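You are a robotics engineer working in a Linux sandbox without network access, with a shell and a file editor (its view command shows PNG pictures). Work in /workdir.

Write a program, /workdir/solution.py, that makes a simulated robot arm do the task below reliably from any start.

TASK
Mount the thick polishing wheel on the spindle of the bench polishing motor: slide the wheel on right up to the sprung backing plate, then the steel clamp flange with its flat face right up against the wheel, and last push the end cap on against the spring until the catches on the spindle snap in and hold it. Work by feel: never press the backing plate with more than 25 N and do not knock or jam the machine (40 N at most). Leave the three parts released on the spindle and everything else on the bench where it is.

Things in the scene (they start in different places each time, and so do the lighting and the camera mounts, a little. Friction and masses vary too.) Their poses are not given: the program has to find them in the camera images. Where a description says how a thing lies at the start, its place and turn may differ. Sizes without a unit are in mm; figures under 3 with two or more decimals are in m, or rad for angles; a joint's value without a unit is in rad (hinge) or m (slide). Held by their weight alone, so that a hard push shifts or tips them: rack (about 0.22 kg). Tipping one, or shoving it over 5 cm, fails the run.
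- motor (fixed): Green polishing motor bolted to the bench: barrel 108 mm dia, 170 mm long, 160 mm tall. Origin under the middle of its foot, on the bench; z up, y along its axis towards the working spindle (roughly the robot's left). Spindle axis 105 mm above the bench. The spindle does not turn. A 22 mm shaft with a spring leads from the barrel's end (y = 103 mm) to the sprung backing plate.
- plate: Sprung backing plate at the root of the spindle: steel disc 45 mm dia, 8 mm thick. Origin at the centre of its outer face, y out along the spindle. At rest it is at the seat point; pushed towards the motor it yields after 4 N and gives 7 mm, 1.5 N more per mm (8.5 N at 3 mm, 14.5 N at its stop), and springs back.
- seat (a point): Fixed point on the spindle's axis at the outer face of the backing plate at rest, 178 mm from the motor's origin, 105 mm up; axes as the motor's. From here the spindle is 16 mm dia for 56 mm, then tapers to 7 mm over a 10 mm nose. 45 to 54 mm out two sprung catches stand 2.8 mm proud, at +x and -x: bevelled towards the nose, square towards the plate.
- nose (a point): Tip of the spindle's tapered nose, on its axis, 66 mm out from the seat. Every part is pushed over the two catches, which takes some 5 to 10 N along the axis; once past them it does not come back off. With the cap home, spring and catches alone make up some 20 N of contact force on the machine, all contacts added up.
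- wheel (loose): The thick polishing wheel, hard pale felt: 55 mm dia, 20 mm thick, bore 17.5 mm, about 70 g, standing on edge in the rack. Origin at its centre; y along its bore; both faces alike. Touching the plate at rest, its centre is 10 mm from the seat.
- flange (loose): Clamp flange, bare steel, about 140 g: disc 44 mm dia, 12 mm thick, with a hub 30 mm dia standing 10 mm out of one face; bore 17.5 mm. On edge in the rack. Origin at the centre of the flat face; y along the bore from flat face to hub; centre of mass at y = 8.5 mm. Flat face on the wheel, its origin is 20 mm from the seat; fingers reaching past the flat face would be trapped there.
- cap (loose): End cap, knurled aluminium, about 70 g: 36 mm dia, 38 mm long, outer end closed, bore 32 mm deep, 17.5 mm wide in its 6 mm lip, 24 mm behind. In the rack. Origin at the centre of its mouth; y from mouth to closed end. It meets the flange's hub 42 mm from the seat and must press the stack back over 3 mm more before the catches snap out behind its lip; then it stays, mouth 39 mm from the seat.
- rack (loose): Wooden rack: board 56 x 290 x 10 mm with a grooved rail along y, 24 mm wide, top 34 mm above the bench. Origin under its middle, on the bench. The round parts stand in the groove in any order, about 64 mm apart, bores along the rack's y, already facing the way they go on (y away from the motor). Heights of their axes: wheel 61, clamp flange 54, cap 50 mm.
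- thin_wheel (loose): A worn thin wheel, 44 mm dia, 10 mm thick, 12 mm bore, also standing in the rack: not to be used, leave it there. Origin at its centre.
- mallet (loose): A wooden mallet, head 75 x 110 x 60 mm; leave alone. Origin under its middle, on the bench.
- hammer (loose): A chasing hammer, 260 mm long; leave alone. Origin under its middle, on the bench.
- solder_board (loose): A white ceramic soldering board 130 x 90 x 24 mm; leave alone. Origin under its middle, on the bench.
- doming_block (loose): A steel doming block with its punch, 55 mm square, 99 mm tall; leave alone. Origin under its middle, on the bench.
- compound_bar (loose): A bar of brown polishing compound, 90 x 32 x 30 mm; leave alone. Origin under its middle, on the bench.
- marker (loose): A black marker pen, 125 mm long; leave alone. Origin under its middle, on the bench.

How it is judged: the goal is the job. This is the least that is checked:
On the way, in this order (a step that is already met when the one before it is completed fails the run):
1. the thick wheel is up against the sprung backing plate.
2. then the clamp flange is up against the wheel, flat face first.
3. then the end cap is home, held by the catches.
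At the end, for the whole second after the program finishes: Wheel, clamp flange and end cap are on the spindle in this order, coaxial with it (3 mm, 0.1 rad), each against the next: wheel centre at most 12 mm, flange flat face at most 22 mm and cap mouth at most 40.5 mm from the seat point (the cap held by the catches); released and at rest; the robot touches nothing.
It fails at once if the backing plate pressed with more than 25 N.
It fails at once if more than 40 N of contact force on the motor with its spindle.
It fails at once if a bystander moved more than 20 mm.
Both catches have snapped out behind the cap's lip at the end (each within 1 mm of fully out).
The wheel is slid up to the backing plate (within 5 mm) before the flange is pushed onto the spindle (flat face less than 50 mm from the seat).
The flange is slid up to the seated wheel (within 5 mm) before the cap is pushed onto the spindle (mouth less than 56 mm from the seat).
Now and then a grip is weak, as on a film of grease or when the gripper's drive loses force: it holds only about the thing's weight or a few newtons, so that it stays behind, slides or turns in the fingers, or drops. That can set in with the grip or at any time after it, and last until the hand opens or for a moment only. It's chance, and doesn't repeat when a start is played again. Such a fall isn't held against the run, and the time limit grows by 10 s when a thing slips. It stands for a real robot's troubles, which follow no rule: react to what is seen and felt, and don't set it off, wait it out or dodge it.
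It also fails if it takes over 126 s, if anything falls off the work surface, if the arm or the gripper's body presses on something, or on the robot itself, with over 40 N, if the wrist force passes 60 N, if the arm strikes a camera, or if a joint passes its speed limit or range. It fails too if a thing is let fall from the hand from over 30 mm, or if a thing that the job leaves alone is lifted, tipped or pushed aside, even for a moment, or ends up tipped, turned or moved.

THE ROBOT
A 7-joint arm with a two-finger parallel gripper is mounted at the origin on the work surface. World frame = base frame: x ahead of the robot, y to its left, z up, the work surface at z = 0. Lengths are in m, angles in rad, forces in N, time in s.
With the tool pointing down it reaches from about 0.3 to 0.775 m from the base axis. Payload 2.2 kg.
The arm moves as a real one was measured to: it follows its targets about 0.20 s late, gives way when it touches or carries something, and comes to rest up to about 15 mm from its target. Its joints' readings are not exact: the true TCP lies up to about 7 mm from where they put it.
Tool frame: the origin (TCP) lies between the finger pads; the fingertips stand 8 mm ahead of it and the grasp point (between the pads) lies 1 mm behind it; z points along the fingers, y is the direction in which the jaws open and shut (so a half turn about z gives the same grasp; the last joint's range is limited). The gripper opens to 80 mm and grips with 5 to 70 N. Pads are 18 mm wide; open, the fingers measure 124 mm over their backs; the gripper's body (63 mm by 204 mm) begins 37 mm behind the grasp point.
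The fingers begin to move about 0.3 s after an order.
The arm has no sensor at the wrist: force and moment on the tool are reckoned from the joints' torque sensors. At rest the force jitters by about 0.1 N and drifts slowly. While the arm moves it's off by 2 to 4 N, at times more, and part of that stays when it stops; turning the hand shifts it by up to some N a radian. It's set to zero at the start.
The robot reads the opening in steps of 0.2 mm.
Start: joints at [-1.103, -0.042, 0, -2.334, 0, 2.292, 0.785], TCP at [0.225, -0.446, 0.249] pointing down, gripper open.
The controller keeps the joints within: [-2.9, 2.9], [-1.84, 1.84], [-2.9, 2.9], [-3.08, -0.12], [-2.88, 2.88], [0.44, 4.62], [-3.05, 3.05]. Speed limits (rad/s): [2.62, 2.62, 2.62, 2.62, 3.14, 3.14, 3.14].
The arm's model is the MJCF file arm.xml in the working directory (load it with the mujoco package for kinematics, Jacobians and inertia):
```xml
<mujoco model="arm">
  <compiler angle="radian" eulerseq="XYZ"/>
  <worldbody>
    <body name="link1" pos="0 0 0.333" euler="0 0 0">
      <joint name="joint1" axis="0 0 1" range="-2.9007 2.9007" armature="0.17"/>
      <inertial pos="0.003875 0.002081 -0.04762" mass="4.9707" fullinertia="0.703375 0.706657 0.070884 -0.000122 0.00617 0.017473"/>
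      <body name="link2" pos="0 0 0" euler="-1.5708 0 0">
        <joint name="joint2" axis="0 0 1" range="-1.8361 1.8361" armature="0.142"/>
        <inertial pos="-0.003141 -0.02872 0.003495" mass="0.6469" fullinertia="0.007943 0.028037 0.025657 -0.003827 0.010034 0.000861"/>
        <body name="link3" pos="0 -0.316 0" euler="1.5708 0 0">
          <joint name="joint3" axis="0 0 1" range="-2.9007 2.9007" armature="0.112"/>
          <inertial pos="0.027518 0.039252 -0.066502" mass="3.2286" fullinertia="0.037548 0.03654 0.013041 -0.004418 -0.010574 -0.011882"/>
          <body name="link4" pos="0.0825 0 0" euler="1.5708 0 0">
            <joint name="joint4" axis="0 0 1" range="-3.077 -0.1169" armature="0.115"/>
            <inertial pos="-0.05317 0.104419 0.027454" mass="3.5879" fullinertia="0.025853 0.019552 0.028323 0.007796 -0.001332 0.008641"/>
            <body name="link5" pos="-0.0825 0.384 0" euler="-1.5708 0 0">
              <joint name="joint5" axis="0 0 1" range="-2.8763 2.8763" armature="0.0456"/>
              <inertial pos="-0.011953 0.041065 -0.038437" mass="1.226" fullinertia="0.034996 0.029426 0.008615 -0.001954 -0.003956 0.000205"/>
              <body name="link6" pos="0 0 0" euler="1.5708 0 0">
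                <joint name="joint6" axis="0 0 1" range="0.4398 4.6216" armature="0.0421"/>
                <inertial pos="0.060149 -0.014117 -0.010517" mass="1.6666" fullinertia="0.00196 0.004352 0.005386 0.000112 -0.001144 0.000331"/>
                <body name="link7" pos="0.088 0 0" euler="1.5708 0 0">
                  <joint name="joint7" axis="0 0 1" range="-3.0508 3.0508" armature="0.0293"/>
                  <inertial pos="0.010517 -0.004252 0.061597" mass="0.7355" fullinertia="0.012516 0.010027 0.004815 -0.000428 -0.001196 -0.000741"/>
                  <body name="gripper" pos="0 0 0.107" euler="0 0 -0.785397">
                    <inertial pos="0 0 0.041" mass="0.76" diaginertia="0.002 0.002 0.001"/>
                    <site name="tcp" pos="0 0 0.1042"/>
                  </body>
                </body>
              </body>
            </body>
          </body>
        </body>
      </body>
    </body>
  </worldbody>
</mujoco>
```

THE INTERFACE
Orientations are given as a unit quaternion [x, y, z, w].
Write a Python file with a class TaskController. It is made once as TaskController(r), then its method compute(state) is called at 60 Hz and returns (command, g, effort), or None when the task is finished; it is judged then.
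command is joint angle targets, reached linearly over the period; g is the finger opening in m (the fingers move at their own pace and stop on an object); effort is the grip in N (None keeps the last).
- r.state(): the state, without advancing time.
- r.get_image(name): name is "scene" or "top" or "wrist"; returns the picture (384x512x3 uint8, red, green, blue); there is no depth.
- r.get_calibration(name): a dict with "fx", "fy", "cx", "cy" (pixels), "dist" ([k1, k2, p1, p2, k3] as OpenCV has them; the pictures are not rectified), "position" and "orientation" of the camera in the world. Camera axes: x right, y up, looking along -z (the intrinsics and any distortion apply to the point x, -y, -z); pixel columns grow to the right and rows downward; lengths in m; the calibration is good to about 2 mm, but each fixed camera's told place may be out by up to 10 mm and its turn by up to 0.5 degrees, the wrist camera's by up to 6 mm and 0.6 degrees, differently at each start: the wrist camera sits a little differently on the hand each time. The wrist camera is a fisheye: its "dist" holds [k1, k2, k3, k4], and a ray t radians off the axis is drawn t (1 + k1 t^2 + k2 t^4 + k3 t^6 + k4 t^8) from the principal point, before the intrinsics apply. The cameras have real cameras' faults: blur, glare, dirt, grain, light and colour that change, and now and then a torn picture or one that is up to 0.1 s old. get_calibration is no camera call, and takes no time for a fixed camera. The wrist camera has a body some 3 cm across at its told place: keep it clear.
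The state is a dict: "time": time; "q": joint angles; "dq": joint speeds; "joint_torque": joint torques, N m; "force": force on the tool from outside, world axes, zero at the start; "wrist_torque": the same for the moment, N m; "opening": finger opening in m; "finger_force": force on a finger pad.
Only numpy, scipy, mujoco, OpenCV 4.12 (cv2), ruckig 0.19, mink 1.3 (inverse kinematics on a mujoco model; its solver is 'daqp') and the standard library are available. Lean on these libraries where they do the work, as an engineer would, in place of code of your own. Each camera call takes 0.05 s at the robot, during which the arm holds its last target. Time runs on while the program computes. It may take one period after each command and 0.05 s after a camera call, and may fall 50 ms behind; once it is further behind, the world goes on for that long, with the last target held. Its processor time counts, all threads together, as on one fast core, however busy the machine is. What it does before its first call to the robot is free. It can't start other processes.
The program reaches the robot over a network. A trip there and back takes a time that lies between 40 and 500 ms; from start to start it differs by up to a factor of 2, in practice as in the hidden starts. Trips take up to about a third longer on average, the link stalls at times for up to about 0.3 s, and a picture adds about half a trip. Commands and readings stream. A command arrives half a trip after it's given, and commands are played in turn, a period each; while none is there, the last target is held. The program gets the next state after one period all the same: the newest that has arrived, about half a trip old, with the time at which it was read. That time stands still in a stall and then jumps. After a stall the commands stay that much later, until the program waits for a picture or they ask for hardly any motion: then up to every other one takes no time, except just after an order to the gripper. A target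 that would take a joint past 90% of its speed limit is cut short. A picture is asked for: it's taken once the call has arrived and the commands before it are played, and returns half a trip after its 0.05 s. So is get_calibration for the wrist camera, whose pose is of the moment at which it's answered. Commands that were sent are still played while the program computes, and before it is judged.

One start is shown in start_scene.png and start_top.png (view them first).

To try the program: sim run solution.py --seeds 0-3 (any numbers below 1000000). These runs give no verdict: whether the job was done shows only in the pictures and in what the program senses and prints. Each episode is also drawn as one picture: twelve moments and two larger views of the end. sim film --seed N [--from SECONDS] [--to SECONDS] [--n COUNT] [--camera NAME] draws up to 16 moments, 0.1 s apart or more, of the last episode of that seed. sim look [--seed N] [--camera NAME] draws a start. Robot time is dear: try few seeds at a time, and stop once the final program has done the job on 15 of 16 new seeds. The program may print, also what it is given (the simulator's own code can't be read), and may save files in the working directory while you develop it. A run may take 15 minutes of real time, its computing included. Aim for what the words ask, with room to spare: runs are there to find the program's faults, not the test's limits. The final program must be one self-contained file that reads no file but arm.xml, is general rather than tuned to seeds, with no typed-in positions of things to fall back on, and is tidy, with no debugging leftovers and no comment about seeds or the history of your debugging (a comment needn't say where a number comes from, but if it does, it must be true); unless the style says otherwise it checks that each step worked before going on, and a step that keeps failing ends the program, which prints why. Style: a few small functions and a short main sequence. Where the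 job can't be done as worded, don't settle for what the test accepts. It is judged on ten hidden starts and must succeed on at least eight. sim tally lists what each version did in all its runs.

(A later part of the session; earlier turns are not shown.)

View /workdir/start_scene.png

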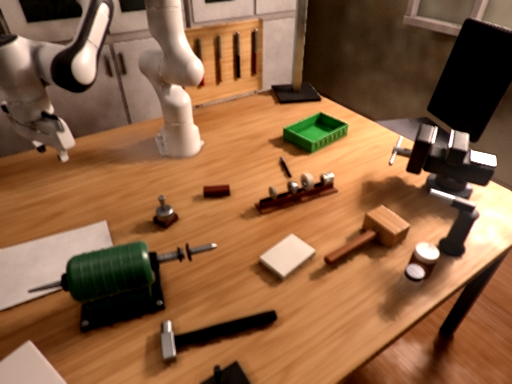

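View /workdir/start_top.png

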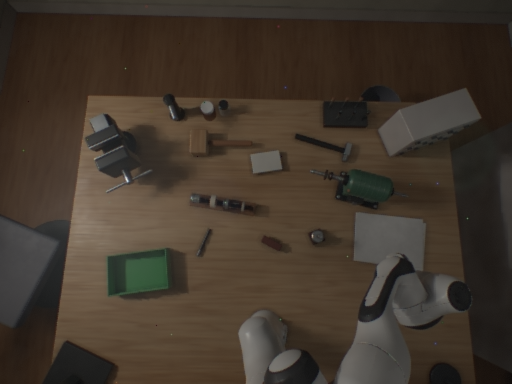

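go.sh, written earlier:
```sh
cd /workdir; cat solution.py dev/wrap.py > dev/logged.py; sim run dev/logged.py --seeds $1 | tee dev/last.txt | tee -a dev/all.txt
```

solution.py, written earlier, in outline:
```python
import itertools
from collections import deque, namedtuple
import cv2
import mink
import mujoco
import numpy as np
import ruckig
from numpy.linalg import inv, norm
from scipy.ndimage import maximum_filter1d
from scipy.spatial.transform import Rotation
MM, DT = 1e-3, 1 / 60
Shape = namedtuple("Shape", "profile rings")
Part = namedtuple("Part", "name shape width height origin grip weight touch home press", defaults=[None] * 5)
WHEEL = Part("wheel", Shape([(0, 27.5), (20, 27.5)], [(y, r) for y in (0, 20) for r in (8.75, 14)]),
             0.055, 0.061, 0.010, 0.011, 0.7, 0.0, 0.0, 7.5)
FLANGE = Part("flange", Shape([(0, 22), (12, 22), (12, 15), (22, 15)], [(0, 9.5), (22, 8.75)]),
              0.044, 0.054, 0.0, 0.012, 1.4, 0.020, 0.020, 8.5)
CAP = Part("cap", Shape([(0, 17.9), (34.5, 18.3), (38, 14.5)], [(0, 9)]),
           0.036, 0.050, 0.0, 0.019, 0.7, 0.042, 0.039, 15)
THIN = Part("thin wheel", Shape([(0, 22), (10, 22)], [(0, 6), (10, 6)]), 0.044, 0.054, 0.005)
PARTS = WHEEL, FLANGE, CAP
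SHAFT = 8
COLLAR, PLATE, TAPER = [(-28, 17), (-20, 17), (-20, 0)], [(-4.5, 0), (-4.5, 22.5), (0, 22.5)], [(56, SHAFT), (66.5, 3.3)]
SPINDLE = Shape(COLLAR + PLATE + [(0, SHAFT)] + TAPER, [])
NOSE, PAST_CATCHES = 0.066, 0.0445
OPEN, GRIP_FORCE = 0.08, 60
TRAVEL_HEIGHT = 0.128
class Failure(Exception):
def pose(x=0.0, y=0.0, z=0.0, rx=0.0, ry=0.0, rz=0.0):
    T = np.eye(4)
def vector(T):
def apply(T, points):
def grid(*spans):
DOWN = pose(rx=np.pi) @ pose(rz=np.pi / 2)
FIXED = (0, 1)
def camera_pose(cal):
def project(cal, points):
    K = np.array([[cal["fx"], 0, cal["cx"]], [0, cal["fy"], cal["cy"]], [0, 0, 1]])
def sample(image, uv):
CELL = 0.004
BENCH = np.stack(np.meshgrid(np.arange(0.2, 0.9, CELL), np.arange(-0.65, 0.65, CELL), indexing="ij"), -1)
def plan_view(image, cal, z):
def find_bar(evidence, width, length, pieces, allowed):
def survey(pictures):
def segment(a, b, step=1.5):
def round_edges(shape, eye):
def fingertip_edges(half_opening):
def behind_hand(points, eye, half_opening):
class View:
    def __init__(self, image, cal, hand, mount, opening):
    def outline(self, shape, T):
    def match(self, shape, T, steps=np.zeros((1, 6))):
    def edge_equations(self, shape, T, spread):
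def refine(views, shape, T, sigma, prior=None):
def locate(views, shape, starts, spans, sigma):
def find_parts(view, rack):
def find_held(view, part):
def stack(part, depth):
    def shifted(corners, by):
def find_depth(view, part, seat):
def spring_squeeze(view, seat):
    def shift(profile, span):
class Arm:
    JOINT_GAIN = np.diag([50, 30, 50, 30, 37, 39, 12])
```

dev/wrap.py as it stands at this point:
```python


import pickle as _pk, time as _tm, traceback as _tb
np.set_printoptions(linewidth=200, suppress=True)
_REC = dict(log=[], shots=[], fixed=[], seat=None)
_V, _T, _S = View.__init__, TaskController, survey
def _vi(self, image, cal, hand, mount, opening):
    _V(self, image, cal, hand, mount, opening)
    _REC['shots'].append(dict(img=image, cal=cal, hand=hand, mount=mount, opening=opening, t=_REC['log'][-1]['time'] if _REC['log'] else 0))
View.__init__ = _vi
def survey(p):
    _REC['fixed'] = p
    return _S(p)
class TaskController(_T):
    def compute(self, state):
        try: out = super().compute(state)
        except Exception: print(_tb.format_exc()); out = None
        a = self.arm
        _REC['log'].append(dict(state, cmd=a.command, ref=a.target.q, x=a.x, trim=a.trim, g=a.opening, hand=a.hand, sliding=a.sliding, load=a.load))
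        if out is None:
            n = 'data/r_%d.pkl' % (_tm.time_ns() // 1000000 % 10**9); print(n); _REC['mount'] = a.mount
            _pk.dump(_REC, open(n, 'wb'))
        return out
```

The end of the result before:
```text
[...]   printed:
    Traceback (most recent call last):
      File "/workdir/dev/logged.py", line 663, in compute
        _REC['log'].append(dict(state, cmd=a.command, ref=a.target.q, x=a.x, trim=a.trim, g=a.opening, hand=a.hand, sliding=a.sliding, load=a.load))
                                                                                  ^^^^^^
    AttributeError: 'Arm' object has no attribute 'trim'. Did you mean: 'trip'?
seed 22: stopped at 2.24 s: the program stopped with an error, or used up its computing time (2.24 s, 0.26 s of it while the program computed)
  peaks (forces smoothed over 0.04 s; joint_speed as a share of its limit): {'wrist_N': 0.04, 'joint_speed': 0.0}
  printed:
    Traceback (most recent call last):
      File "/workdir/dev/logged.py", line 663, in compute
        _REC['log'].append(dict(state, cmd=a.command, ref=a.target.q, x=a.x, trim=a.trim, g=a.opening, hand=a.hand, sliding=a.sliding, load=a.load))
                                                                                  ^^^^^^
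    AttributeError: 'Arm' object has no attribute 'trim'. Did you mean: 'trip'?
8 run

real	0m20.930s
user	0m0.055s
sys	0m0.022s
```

```bash
cd /workdir; sed -i 's/ trim=a.trim,//' dev/wrap.py; grep -n trim solution.py; time bash dev/go.sh 15-22 | grep -v "saw\|survey\|cal \|drawn"
```

```text
seed 15: ran (78.1 s, 4.42 s of it while the program computed)
  peaks (forces smoothed over 0.04 s; joint_speed as a share of its limit): {'wrist_N': 14.47, 'joint_speed': 0.56}
  printed:
    seat [ 609.2  -98.9  108.3    3.8   -0.5 -258.5]
       err [0.4 0.7 0.7] [ 2.  0. -2.  2.  2. -3. -2.]
       held [ 0.   0.5  1.5  0.2 -0.   1. ] 60.0
       held [-0.   0.7  1.4  3.8 -0.   0.5] 60.0
       spindle [-0.6  0.3 -0.3 -0.7  0.  -3.1] 0.52
       err [-1.   1.2  0.1] [ 1. -3.  2. -4. -3.  1.  2.]
       step 49.3 slip 1.4 [ 0.2 47.9 -0.8  6.3 -0.7  2. ] [ 2.2  3.5 -1.4] 60
       step 33.2 slip 0.3 [ 0.5 32.9 -0.9  1.1  0.6  0.1] [-0.4  1.2 -0.4] 60
       held [-0.   0.7  1.4  3.8 -0.   0.5] 60.0
       pushed [ 0.9 -1.2 -0.3 12.4 -2.5  3. ] [2.  6.2 0.5]
       mounted 1.0 -0.3
       err [1.  0.6 0.5] [-1.  1. -0.  4.  2. -2. -2.]
       held [  0.2  -0.1   0.4 -14.5   0.    0.5] 60.0
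       held [  0.1  -0.1   0.3 -19.6   0.    0.5] 60.0
       spindle [-0.3  0.2  0.1  0.   0.  -0.8] 0.68
       err [-0.7  2.2 -0.4] [ 4. -1. -0. -3.  1.  1.  1.]
       step 49.7 slip 1.5 [ 0.2 48.2 -0.8  6.5 -0.7  2. ] [ 0.5  4.1 -1.8] 60
       step 34.3 slip 1.7 [ 0.4 32.6 -0.5  1.5  0.1  0.5] [ 1.3 -0.1 -0.9] 60
       held [  0.1  -0.1   0.3 -19.6   0.    0.5] 60.0
       pushed [ 0.7 18.2 -0.3 15.9 -2.3  3. ] [ 2.3  6.1 -1.4]
       mounted 20.3 -0.3
       err [0.3 0.3 1.1] [ 1. -2. -1.  0.  2. -2. -3.]
       held [-0.3  0.6  1.6  0.3 -0.   1. ] 60.0
       held [ 0.   1.   0.8 -7.8  0.  -0.7] 60.0
       spindle [-0.3  0.1 -0.  -0.  -0.  -0. ] 0.64
       err [-0.9 -0.4 -0.1] [ 1. -2. -2. -3. -2.  1.  2.]
       step 47.9 slip -1.0 [ 0.  48.9 -1.8  7.  -0.   2.3] [ 1.   3.6 -0.3] 60
       step 41.6 slip -1.4 [ 0.2 43.  -2.1  8.3 -0.5  2.9] [ 0.9  6.2 -1.5] 60
       held [ 0.   1.   0.8 -7.8  0.  -0.7] 60.0
       pushed [ 0.3 37.  -1.9 26.5 -4.   9.5] [ 3.5 14.3 -0.9]
       mounted 39.5 2.4
    Done: wheel, flange and cap are on the spindle.
    data/r_220590526.pkl
seed 16: ran (14.36 s, 2.6 s of it while the program computed)
  peaks (forces smoothed over 0.04 s; joint_speed as a share of its limit): {'wrist_N': 2.03, 'joint_speed': 0.49}
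  printed:
    seat [ 605.6 -110.2  109.3   -2.2   -0.1  -93.1]
    Stopped: the wrist camera does not show the parts in the rack
    data/r_220440889.pkl
seed 17: ran (77.98 s, 4.35 s of it while the program computed)
  peaks (forces smoothed over 0.04 s; joint_speed as a share of its limit): {'wrist_N': 15.78, 'joint_speed': 0.5}
  printed:
    seat [ 659.7 -111.9  110.5   -0.7   -0.   -91. ]
       err [0.8 0.7 0.8] [ 1.  1. -1.  3.  3. -3. -2.]
       held [-0.2  0.8  2.2 -3.2  0.   0. ] 60.0
       held [-0.2  1.   2.  -1.5 -0.   0.2] 60.0
       spindle [-0.6  0.5 -0.8 -0.9  0.  -0.2] 0.61
       err [ 1.1  1.7 -1.6] [ 6.  5. -3.  4. -2.  3.  2.]
       err [ 1.1 -3.8  0.2] [-4.  2. -1.  4. -1.  1. -0.]
       err [-0.6  2.2 -1. ] [-1.  3.  0.  3. -1. -1. -0.]
       step 48.6 slip -0.1 [-0.5 48.7 -1.3  0.6  3.2  5.2] [ 7.1  5.8 -4. ] 60
       step 36.0 slip 0.4 [-0.4 35.6 -1.6  0.7  2.8  1.6] [ 6.   3.3 -6.1] 60
       held [-0.2  1.   2.  -1.5 -0.   0.2] 60.0
       pushed [ 0.6 -1.4 -1.7  1.6  3.   7.6] [ 3.2  9.6 -0.7]
       mounted 1.0 -0.7
       err [0.1 0.7 1. ] [-1. -2.  2.  1.  2. -2. -3.]
       held [  0.3   1.4   0.8 -14.3   0.    0.1] 60.0
       held [  0.1   1.5   0.8 -12.1   0.    0.3] 60.0
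       spindle [-0.3  0.3 -0.2  0.   0.   0.6] 0.81
       err [-0.3  3.4 -1.1] [ 9.  1. -4. -1.  2.  2.  0.]
       err [ 0.4 -0.5 -0.3] [-1.  1.  0.  1.  1.  2.  0.]
       step 47.6 slip 0.3 [-0.2 47.3 -1.2  4.3 -1.9 -0. ] [ 3.3  5.8 -1.7] 60
       step 32.2 slip -0.2 [-0.2 32.4 -1.2  4.4 -2.5 -3.6] [ 4.9  0.8 -5.3] 60
       held [  0.1   1.5   0.8 -12.1   0.    0.3] 60.0
       pushed [ 0.1 17.4 -1.3 10.5  0.5  3. ] [ 3.2 10.4 -2.3]
       mounted 20.3 -0.5
       err [0.6 1.1 0.4] [-1.  2.  0.  5.  2. -3. -1.]
       held [-0.2  0.7  0.7 -8.8  0.  -1. ] 60.0
       held [ -0.1   0.7   0.8 -11.3  -0.   -0.8] 60.0
       spindle [-0.5  0.2  0.1  0.1  0.   0.1] 0.74
       err [-0.5  3.2 -1.1] [ 8.  1. -4. -2.  2.  2.  0.]
       err [ 0.  -0.3 -0.5] [-1.  1.  0. -0.  1.  2.  0.]
       step 41.6 slip -2.1 [-0.5 43.7 -2.6  5.2 -2.4 -1.8] [ 4.7  5.5 -4.4] 60
       held [ -0.1   0.7   0.8 -11.3  -0.   -0.8] 60.0
       pushed [-0.3 36.2 -2.8 24.2  2.3  7.5] [ 3.  17.3 -0.8]
       mounted 40.2 2.4
    Done: wheel, flange and cap are on the spindle.
    data/r_220591176.pkl
seed 18: ran (73.37 s, 4.47 s of it while the program computed)
  peaks (forces smoothed over 0.04 s; joint_speed as a share of its limit): {'wrist_N': 14.31, 'joint_speed': 0.55}
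  printed:
    seat [ 616.4 -159.3  109.4   -0.6    0.1 -249.2]
       err [0.8 0.9 0.8] [-0.  1. -1.  4.  2. -3. -2.]
       held [-0.   1.   1.5 -0.   0.   0.3] 60.0
       held [-0.   1.1  1.5  4.   0.   0.2] 60.0
       spindle [-0.3  0.3 -0.2 -0.6 -0.  -0.4] 0.51
       err [-1.2 -0.7 -0.7] [ 0. -1. -1. -4. -2.  1.  2.]
       step 48.6 slip 0.7 [ 0.3 47.9 -1.1  4.   0.3  3.2] [ 2.2  3.8 -2. ] 60
       step 34.6 slip 0.5 [ 0.4 34.1 -1.2  3.1  1.   0.8] [ 1.8  0.9 -2.1] 60
       held [-0.   1.1  1.5  4.   0.   0.2] 60.0
       pushed [ 0.9 -1.4 -0.9  6.7 -0.1  6.6] [ 0.2  7.6 -1.1]
       mounted 2.4 -2.2
       err [0.7 0.4 1. ] [ 2.  0. -3.  3.  3. -3. -3.]
       held [  0.    0.7   1.2 -11.1  -0.    0.4] 60.0
       held [ -0.1   0.7   1.1 -10.7   0.    0.6] 60.0
       spindle [-0.1  0.1  0.   0.1 -0.   0.5] 0.69
       err [-1.2 -0.7 -0.8] [ 1. -1. -2. -4. -2.  1.  2.]
       step 47.6 slip -1.2 [ 0.1 48.8 -1.5  4.7  0.8  3.4] [ 2.4  4.9 -3.1] 60
       step 32.9 slip -0.9 [ 0.3 33.8 -1.6  4.8  1.4 -0.5] [ 1.7  1.8 -3. ] 60
       held [ -0.1   0.7   1.1 -10.7   0.    0.6] 60.0
       pushed [ 0.5 18.5 -1.3  9.3  0.6  6.8] [ 3.  10.1 -2.3]
       mounted 21.0 -0.7
       err [0.2 0.6 1. ] [ 1. -2. -0.  1.  2. -2. -3.]
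       held [-0.3  1.1  2.1 -4.4 -0.   0.9] 60.0
       held [-0.4  1.1  2.  -2.8 -0.   1. ] 60.0
       spindle [-0.2  0.1  0.2  0.1  0.   0. ] 0.61
       err [-1.1 -0.6 -0.2] [ 1. -2. -2. -4. -2.  1.  2.]
       step 48.6 slip -0.3 [-0.1 48.9 -1.9  7.1  1.5  2.1] [-0.2  4.5 -1. ] 60
       step 41.6 slip -1.3 [-0.  42.9 -2.2  8.   1.5  4.2] [ 2.2  5.5 -2.6] 60
       held [-0.4  1.1  2.  -2.8 -0.   1. ] 60.0
       pushed [ 0.  36.2 -2.  16.9  0.3 14.3] [ 5.4 15.  -2. ]
       mounted 38.8 2.5
    Done: wheel, flange and cap are on the spindle.
    data/r_220587480.pkl
seed 19: ran (74.86 s, 4.72 s of it while the program computed)
  peaks (forces smoothed over 0.04 s; joint_speed as a share of its limit): {'wrist_N': 14.39, 'joint_speed': 0.54}
  printed:
    seat [ 614.5 -100.   108.7    0.6   -0.1 -265.6]
       err [0.8 0.4 1. ] [ 1. -0. -2.  2.  2. -2. -3.]
       held [-0.1  1.   1.3 -2.8  0.   0.4] 60.0
       held [-0.1  1.2  1.  -3.9  0.   0. ] 60.0
       spindle [-0.3  0.6  0.2 -0.3  0.   0.1] 0.55
       err [-1.1 -0.4 -0.8] [ 1. -1. -1. -4. -2.  2.  2.]
       step 48.6 slip 0.6 [ 0.4 48.  -1.   6.4 -0.9  2. ] [ 2.7  5.5 -3.3] 60
       step 32.5 slip -0.5 [ 0.7 33.  -1.3  0.9  0.4  0.3] [ 2.6  2.4 -3. ] 60
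       held [-0.1  1.2  1.  -3.9  0.   0. ] 60.0
       pushed [ 1.3 -1.  -1.1 12.7 -2.9  5. ] [ 5.   9.1 -3.3]
       mounted 1.0 -0.8
       err [0.1 0.7 1.1] [ 1. -2. -1.  0.  2. -2. -3.]
       held [ -0.1   1.3   1.4 -11.6   0.    0.6] 60.0
       held [ -0.2   1.2   1.6 -12.4  -0.    0.6] 60.0
       spindle [-0.3  0.6  0.4  0.1  0.  -0.5] 0.74
       err [-0.9  1.5 -0.6] [ 3. -1. -1. -3. -1.  2.  2.]
       step 48.3 slip -0.3 [ 0.2 48.6 -1.2  6.9 -0.7  2.3] [ 2.7  4.4 -2.8] 60
       step 32.9 slip 0.0 [ 0.6 32.9 -1.4  1.2  0.5  0.4] [ 1.7  2.  -3.4] 60
       held [ -0.2   1.2   1.6 -12.4  -0.    0.6] 60.0
       pushed [ 1.  18.7 -1.2 15.2 -2.9  5.1] [ 4.5  8.2 -3.2]
       mounted 20.3 -0.7
       err [2.2 1.6 2. ] [ 0.  0. -2.  6.  3. -2. -3.]
       err [-1.1  0.9 -0.2] [ 0. -1.  2. -1.  2. -1. -2.]
       held [-0.2  1.2  0.9 -4.4 -0.  -0.7] 60.0
       held [ -0.2   1.4   0.6 -11.1   0.   -1.2] 60.0
       spindle [-0.6  1.   0.6  0.3 -0.   0.2] 0.67
       err [-1.  -0.4 -0.2] [ 1. -2. -2. -4. -2.  1.  2.]
       step 48.6 slip -0.1 [ 0.4 48.7 -2.   6.9 -0.7  2.4] [ 3.6  6.3 -3. ] 60
       step 40.9 slip -1.8 [ 0.5 42.7 -2.3  8.3 -1.   4.1] [ 2.3  4.1 -3.7] 60
       held [ -0.2   1.4   0.6 -11.1   0.   -1.2] 60.0
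       pushed [ 0.7 36.6 -2.2 26.4 -4.9 11.6] [ 6.2 13.7 -5.2]
       mounted 39.5 2.2
    Done: wheel, flange and cap are on the spindle.
    data/r_220632138.pkl
seed 20: ran (73.13 s, 4.25 s of it while the program computed)
  peaks (forces smoothed over 0.04 s; joint_speed as a share of its limit): {'wrist_N': 15.08, 'joint_speed': 0.47}
  printed:
    seat [531.3 -72.7 107.8   3.3   0.    5.1]
       err [0.1 0.6 1.2] [ 3. -2. -2.  0.  2. -2. -3.]
       held [-0.   1.   1.4  2.9  0.   0.2] 60.0
       held [-0.1  1.2  1.4  5.6 -0.   0.2] 60.0
       spindle [-0.4  0.4 -0.4 -0.5 -0.   0.4] 0.56
       err [ 0.2  0.2 -0. ] [ 2.  0. -2. -1. -2.  3.  1.]
       step 48.6 slip 1.2 [-0.2 47.4 -1.   2.3  3.   4.4] [2.5 5.1 0. ] 60
       step 33.9 slip 0.1 [-0.1 33.8 -1.   2.6  2.3  0.3] [ 0.4  3.4 -1.2] 60
       held [-0.1  1.2  1.4  5.6 -0.   0.2] 60.0
       pushed [ 0.4 -1.6 -0.4  5.   3.2  6.3] [ 0.7  8.5 -0. ]
       mounted 2.4 -1.3
       err [-0.   1.1  0.8] [ 2. -1. -0.  0.  2. -0. -2.]
       held [-0.   1.1  1.4 -6.9 -0.   0.1] 60.0
       held [ 0.   1.1  1.5 -7.4  0.   0.3] 60.0
       spindle [-0.2  0.2  0.1  0.1 -0.   0.6] 0.73
       err [-0.3  2.4 -0. ] [ 7. -1. -2. -2.  2.  3. -0.]
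       step 48.3 slip 1.1 [-0.2 47.2 -1.   2.8  2.7  2.1] [ 1.7  6.9 -0.9] 60
       step 32.2 slip -0.2 [-0.  32.4 -1.   2.9  1.5 -2.8] [ 1.9  2.3 -2. ] 60
       held [ 0.   1.1  1.5 -7.4  0.   0.3] 60.0
       pushed [ 0.1 17.6 -0.6  6.2  3.8  4.9] [ 0.9 10.   2.2]
       mounted 20.3 -0.4
       err [0.4 1.1 0.7] [ 1.  1. -1.  3.  2. -2. -2.]
       held [-0.   1.3  1.1 -7.2  0.  -0. ] 60.0
       held [ 0.   1.3  1.2 -7.8 -0.  -0. ] 60.0
       spindle [-0.3  0.2  0.2  0.1  0.   0.1] 0.68
       err [-0.3  2.4 -0.8] [ 7.  2. -2. -0.  2.  1. -0.]
       step 42.3 slip -1.5 [-0.9 43.8 -1.9  5.9  1.1  0.1] [ 4.5  4.1 -4.9] 60
       held [ 0.   1.3  1.2 -7.8 -0.  -0. ] 60.0
       pushed [-0.5 36.  -1.9 14.6  7.2 11.4] [ 1.  16.3 -1.3]
       mounted 40.2 2.4
    Done: wheel, flange and cap are on the spindle.
    data/r_220761012.pkl
seed 21: ran (79.86 s, 4.3 s of it while the program computed)
  peaks (forces smoothed over 0.04 s; joint_speed as a share of its limit): {'wrist_N': 14.1, 'joint_speed': 0.58}
  printed:
    seat [ 588.3 -104.2  107.9   -3.     0.4 -237.9]
       err [1.  0.5 0.3] [ 1.  4. -4.  5.  3. -3. -1.]
       held [-0.   0.7  1.5 -5.   0.   0.7] 60.0
       held [-0.1  0.8  1.5 -2.1 -0.   0.5] 60.0
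       spindle [-0.   0.5  0.3 -0.3  0.   0.5] 0.62
       err [-0.8  1.3  0.3] [ 1. -3.  2. -3. -2.  1.  2.]
       step 48.6 slip 0.3 [-0.1 48.3 -1.2  6.2  0.3  2.3] [ 1.9  5.2 -3.1] 60
       step 32.5 slip -0.8 [ 0.1 33.3 -1.4  1.2  1.4  0.5] [ 1.4  0.7 -1.5] 60
       held [-0.1  0.8  1.5 -2.1 -0.   0.5] 60.0
       pushed [ 0.5 -1.  -1.   6.6 -0.8  5.9] [ 4.4  6.4 -2. ]
       mounted 1.7 -1.9
       err [1.2 0.3 0.4] [ 0.  3. -3.  4.  3. -2. -2.]
       held [  0.1   1.    0.4 -11.   -0.    1. ] 60.0
       held [ 0.2  0.9  0.6 -9.8  0.   1. ] 60.0
       spindle [ 0.   0.6  0.4  0.2 -0.   0.7] 0.8
       err [-1.1 -0.5 -1. ] [ 1.  0. -1. -3. -2.  1.  2.]
       step 47.6 slip -0.7 [ 0.1 48.3 -0.6  6.4 -0.4  2.3] [ 2.5  3.3 -2.2] 60
       step 35.0 slip 1.6 [ 0.3 33.4 -0.8  1.5  0.6  0.5] [ 2.6  1.2 -1.3] 60
       held [ 0.2  0.9  0.6 -9.8  0.   1. ] 60.0
       pushed [ 0.6 18.3 -0.5 12.8 -1.7  4. ] [ 4.1  7.2 -0.6]
       mounted 20.3 -0.4
       err [0.9 0.3 0.5] [ 1.  2. -3.  3.  3. -3. -3.]
       held [ 0.1  0.8  0.7 -7.9 -0.  -0.8] 60.0
       held [ 0.1  1.   0.4 -7.2  0.  -0.1] 60.0
       spindle [-0.1  0.7  0.4  0.2  0.   0.2] 0.75
       err [-0.9 -0.5 -0.2] [ 1. -1. -1. -3. -2.  1.  2.]
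       step 47.2 slip -1.4 [-0.  48.6 -1.3  6.5  0.1  2.3] [ 3.7  3.7 -2.5] 60
       step 43.0 slip 0.6 [ 0.1 42.4 -1.6  7.8 -0.1  2.8] [ 3.   4.3 -2.1] 60
       held [ 0.1  1.   0.4 -7.2  0.  -0.1] 60.0
       pushed [ 0.2 36.3 -1.4 24.6 -2.7  9.2] [ 5.6 14.1 -3.2]
       mounted 39.5 2.3
    Done: wheel, flange and cap are on the spindle.
    data/r_220782294.pkl
seed 22: ran (92.01 s, 4.68 s of it while the program computed)
  peaks (forces smoothed over 0.04 s; joint_speed as a share of its limit): {'wrist_N': 14.87, 'joint_speed': 0.48}
  printed:
    seat [ 581.7 -196.4  109.6   -2.6   -0.2   80. ]
       err [0.  1.3 1. ] [ 3. -1. -1.  2.  2. -2. -2.]
       held [ 0.1  1.8  1.7 -3.  -0.   0.3] 60.0
       held [ 0.1  1.9  1.7 -2.   0.   0.7] 60.0
       spindle [-0.1  0.8 -0.4 -1.  -0.  -0.1] 0.62
       err [-0.1  1.7 -0.2] [ 8. -0. -5. -0.  1. -1.  0.]
       step 46.5 slip -0.4 [-0.3 46.9 -1.5  3.6  4.6  2. ] [-3.5  5.2 -0.3] 60
       step 32.5 slip 0.1 [-0.4 32.4 -1.6  2.5  0.3 -2.1] [-1.4  1.4 -1.6] 60
       held [ 0.1  1.9  1.7 -2.   0.   0.7] 60.0
       pushed [-0.6 -2.1 -1.3 12.4  8.6  2.3] [-3.7  8.1 -1.1]
       mounted 2.4 -0.7
       err [-0.  1.  1.] [-0. -2.  1.  1.  2. -2. -2.]
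       held [  0.4   1.2   0.6 -14.6  -0.    0.3] 60.0
       held [  0.3   1.1   0.5 -20.2   0.    0.4] 60.0
       spindle [-0.   0.2 -0.   0.  -0.   0. ] 0.76
       err [ 0.1  2.1 -0.3] [ 9.  0. -6.  0.  3. -1. -1.]
       step 48.3 slip 0.5 [-0.2 47.8 -1.3  3.2  5.1  3.9] [-2.5  5.  -0.2] 60
       step 34.3 slip 0.9 [-0.2 33.4 -1.   2.   0.8  0.3] [-1.8  2.1 -2.7] 60
       held [  0.3   1.1   0.5 -20.2   0.    0.4] 60.0
       pushed [-0.1 17.8 -0.8  9.8 11.   6.5] [-1.8  9.2  1.1]
       mounted 19.6 -0.5
       err [0.4 1.3 0.5] [-0.  1.  1.  4.  2. -2. -2.]
       held [ -0.1  -0.5 -10.6 -28.2  -0.   -0.7] 60.0
    The cap slipped on lifting: gripping it again.
       err [-2.2  3.9 -0.5] [ 6.  1.  2. -1.  2.  6.  1.]
       err [0.1 1.2 0. ] [-0.  1.  2.  1.  2.  3.  1.]
       err [0.1 1.4 0.8] [-1. -0.  2.  3.  2. -2. -2.]
       held [-0.   1.9  1.8 -8.5  0.  -0.6] 60.0
       held [ 0.2  2.   1.7 -9.  -0.  -0.6] 60.0
       spindle [-0.   0.3  0.2  0.1  0.   0.1] 0.69
       err [ 0.   2.1 -0. ] [ 9. -0. -5. -0.  3. -1. -1.]
       step 45.8 slip -2.3 [-0.5 48.1 -2.6  3.   6.7  3.6] [-0.7  5.2 -1.5] 60
       step 40.9 slip -1.7 [-0.6 42.6 -2.9  4.9  8.   4.1] [-1.9  6.6 -2. ] 60
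       held [ 0.2  2.   1.7 -9.  -0.  -0.6] 60.0
       pushed [-0.5 36.1 -2.8 16.9 20.  12.5] [-3.4 16.1  1.1]
       mounted 40.2 2.4
    Done: wheel, flange and cap are on the spindle.
    data/r_220817031.pkl
8 run

real	6m58.589s
user	0m0.058s
sys	0m0.007s
```

```bash
cd /workdir; grep -A9 "seed 16: ran" dev/last.txt; cat > dev/t10.py <<'E'
import sys,pickle,glob; sys.path[:0]=['.','dev']
from solution import *
D=pickle.load(open('data/r_220440889.pkl','rb')); F=D['fixed']; seat,rack=survey(F); ims=[]
for im,cal in F:
    v=plan_view(im,cal,.015); c=apply(rack,np.array([[1,1,0],[1,-1,0],[-1,-1,0],[-1,1,0]])*[.028,.145,0])[:,:2]
    cv2.polylines(v,[np.round((c-BENCH[0,0])/CELL)[:,::-1].astype('i4')],True,(0,255,255)); ims.append(cv2.resize(v,(768,414)))
cv2.imwrite('pics/w.png',np.vstack([np.hstack(ims),np.hstack([F[0][0],F[1][0],D['shots'][3]['img']])])[...,::-1])
E
python dev/t10.py
```

View /workdir/pics/w.png

```text
seed 16: ran (14.36 s, 2.6 s of it while the program computed)
  peaks (forces smoothed over 0.04 s; joint_speed as a share of its limit): {'wrist_N': 2.03, 'joint_speed': 0.49}
  printed:
    survey [ 580. -100.  105.    0.    0.    0.] [724. 142.   0.   0.   0. 385.] 0.28507894736842104
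      saw the fingertips 0.72 t 5.2
    cal [-3.2  0.3 -3.9 -0.1 -0.   0.1]
      saw the spindle 0.56 t 7.6
    seat [ 605.6 -110.2  109.3   -2.2   -0.1  -93.1]
      saw the parts in the rack 0.22 t 10.1
      saw the parts in the rack 0.23 t 11.2
```

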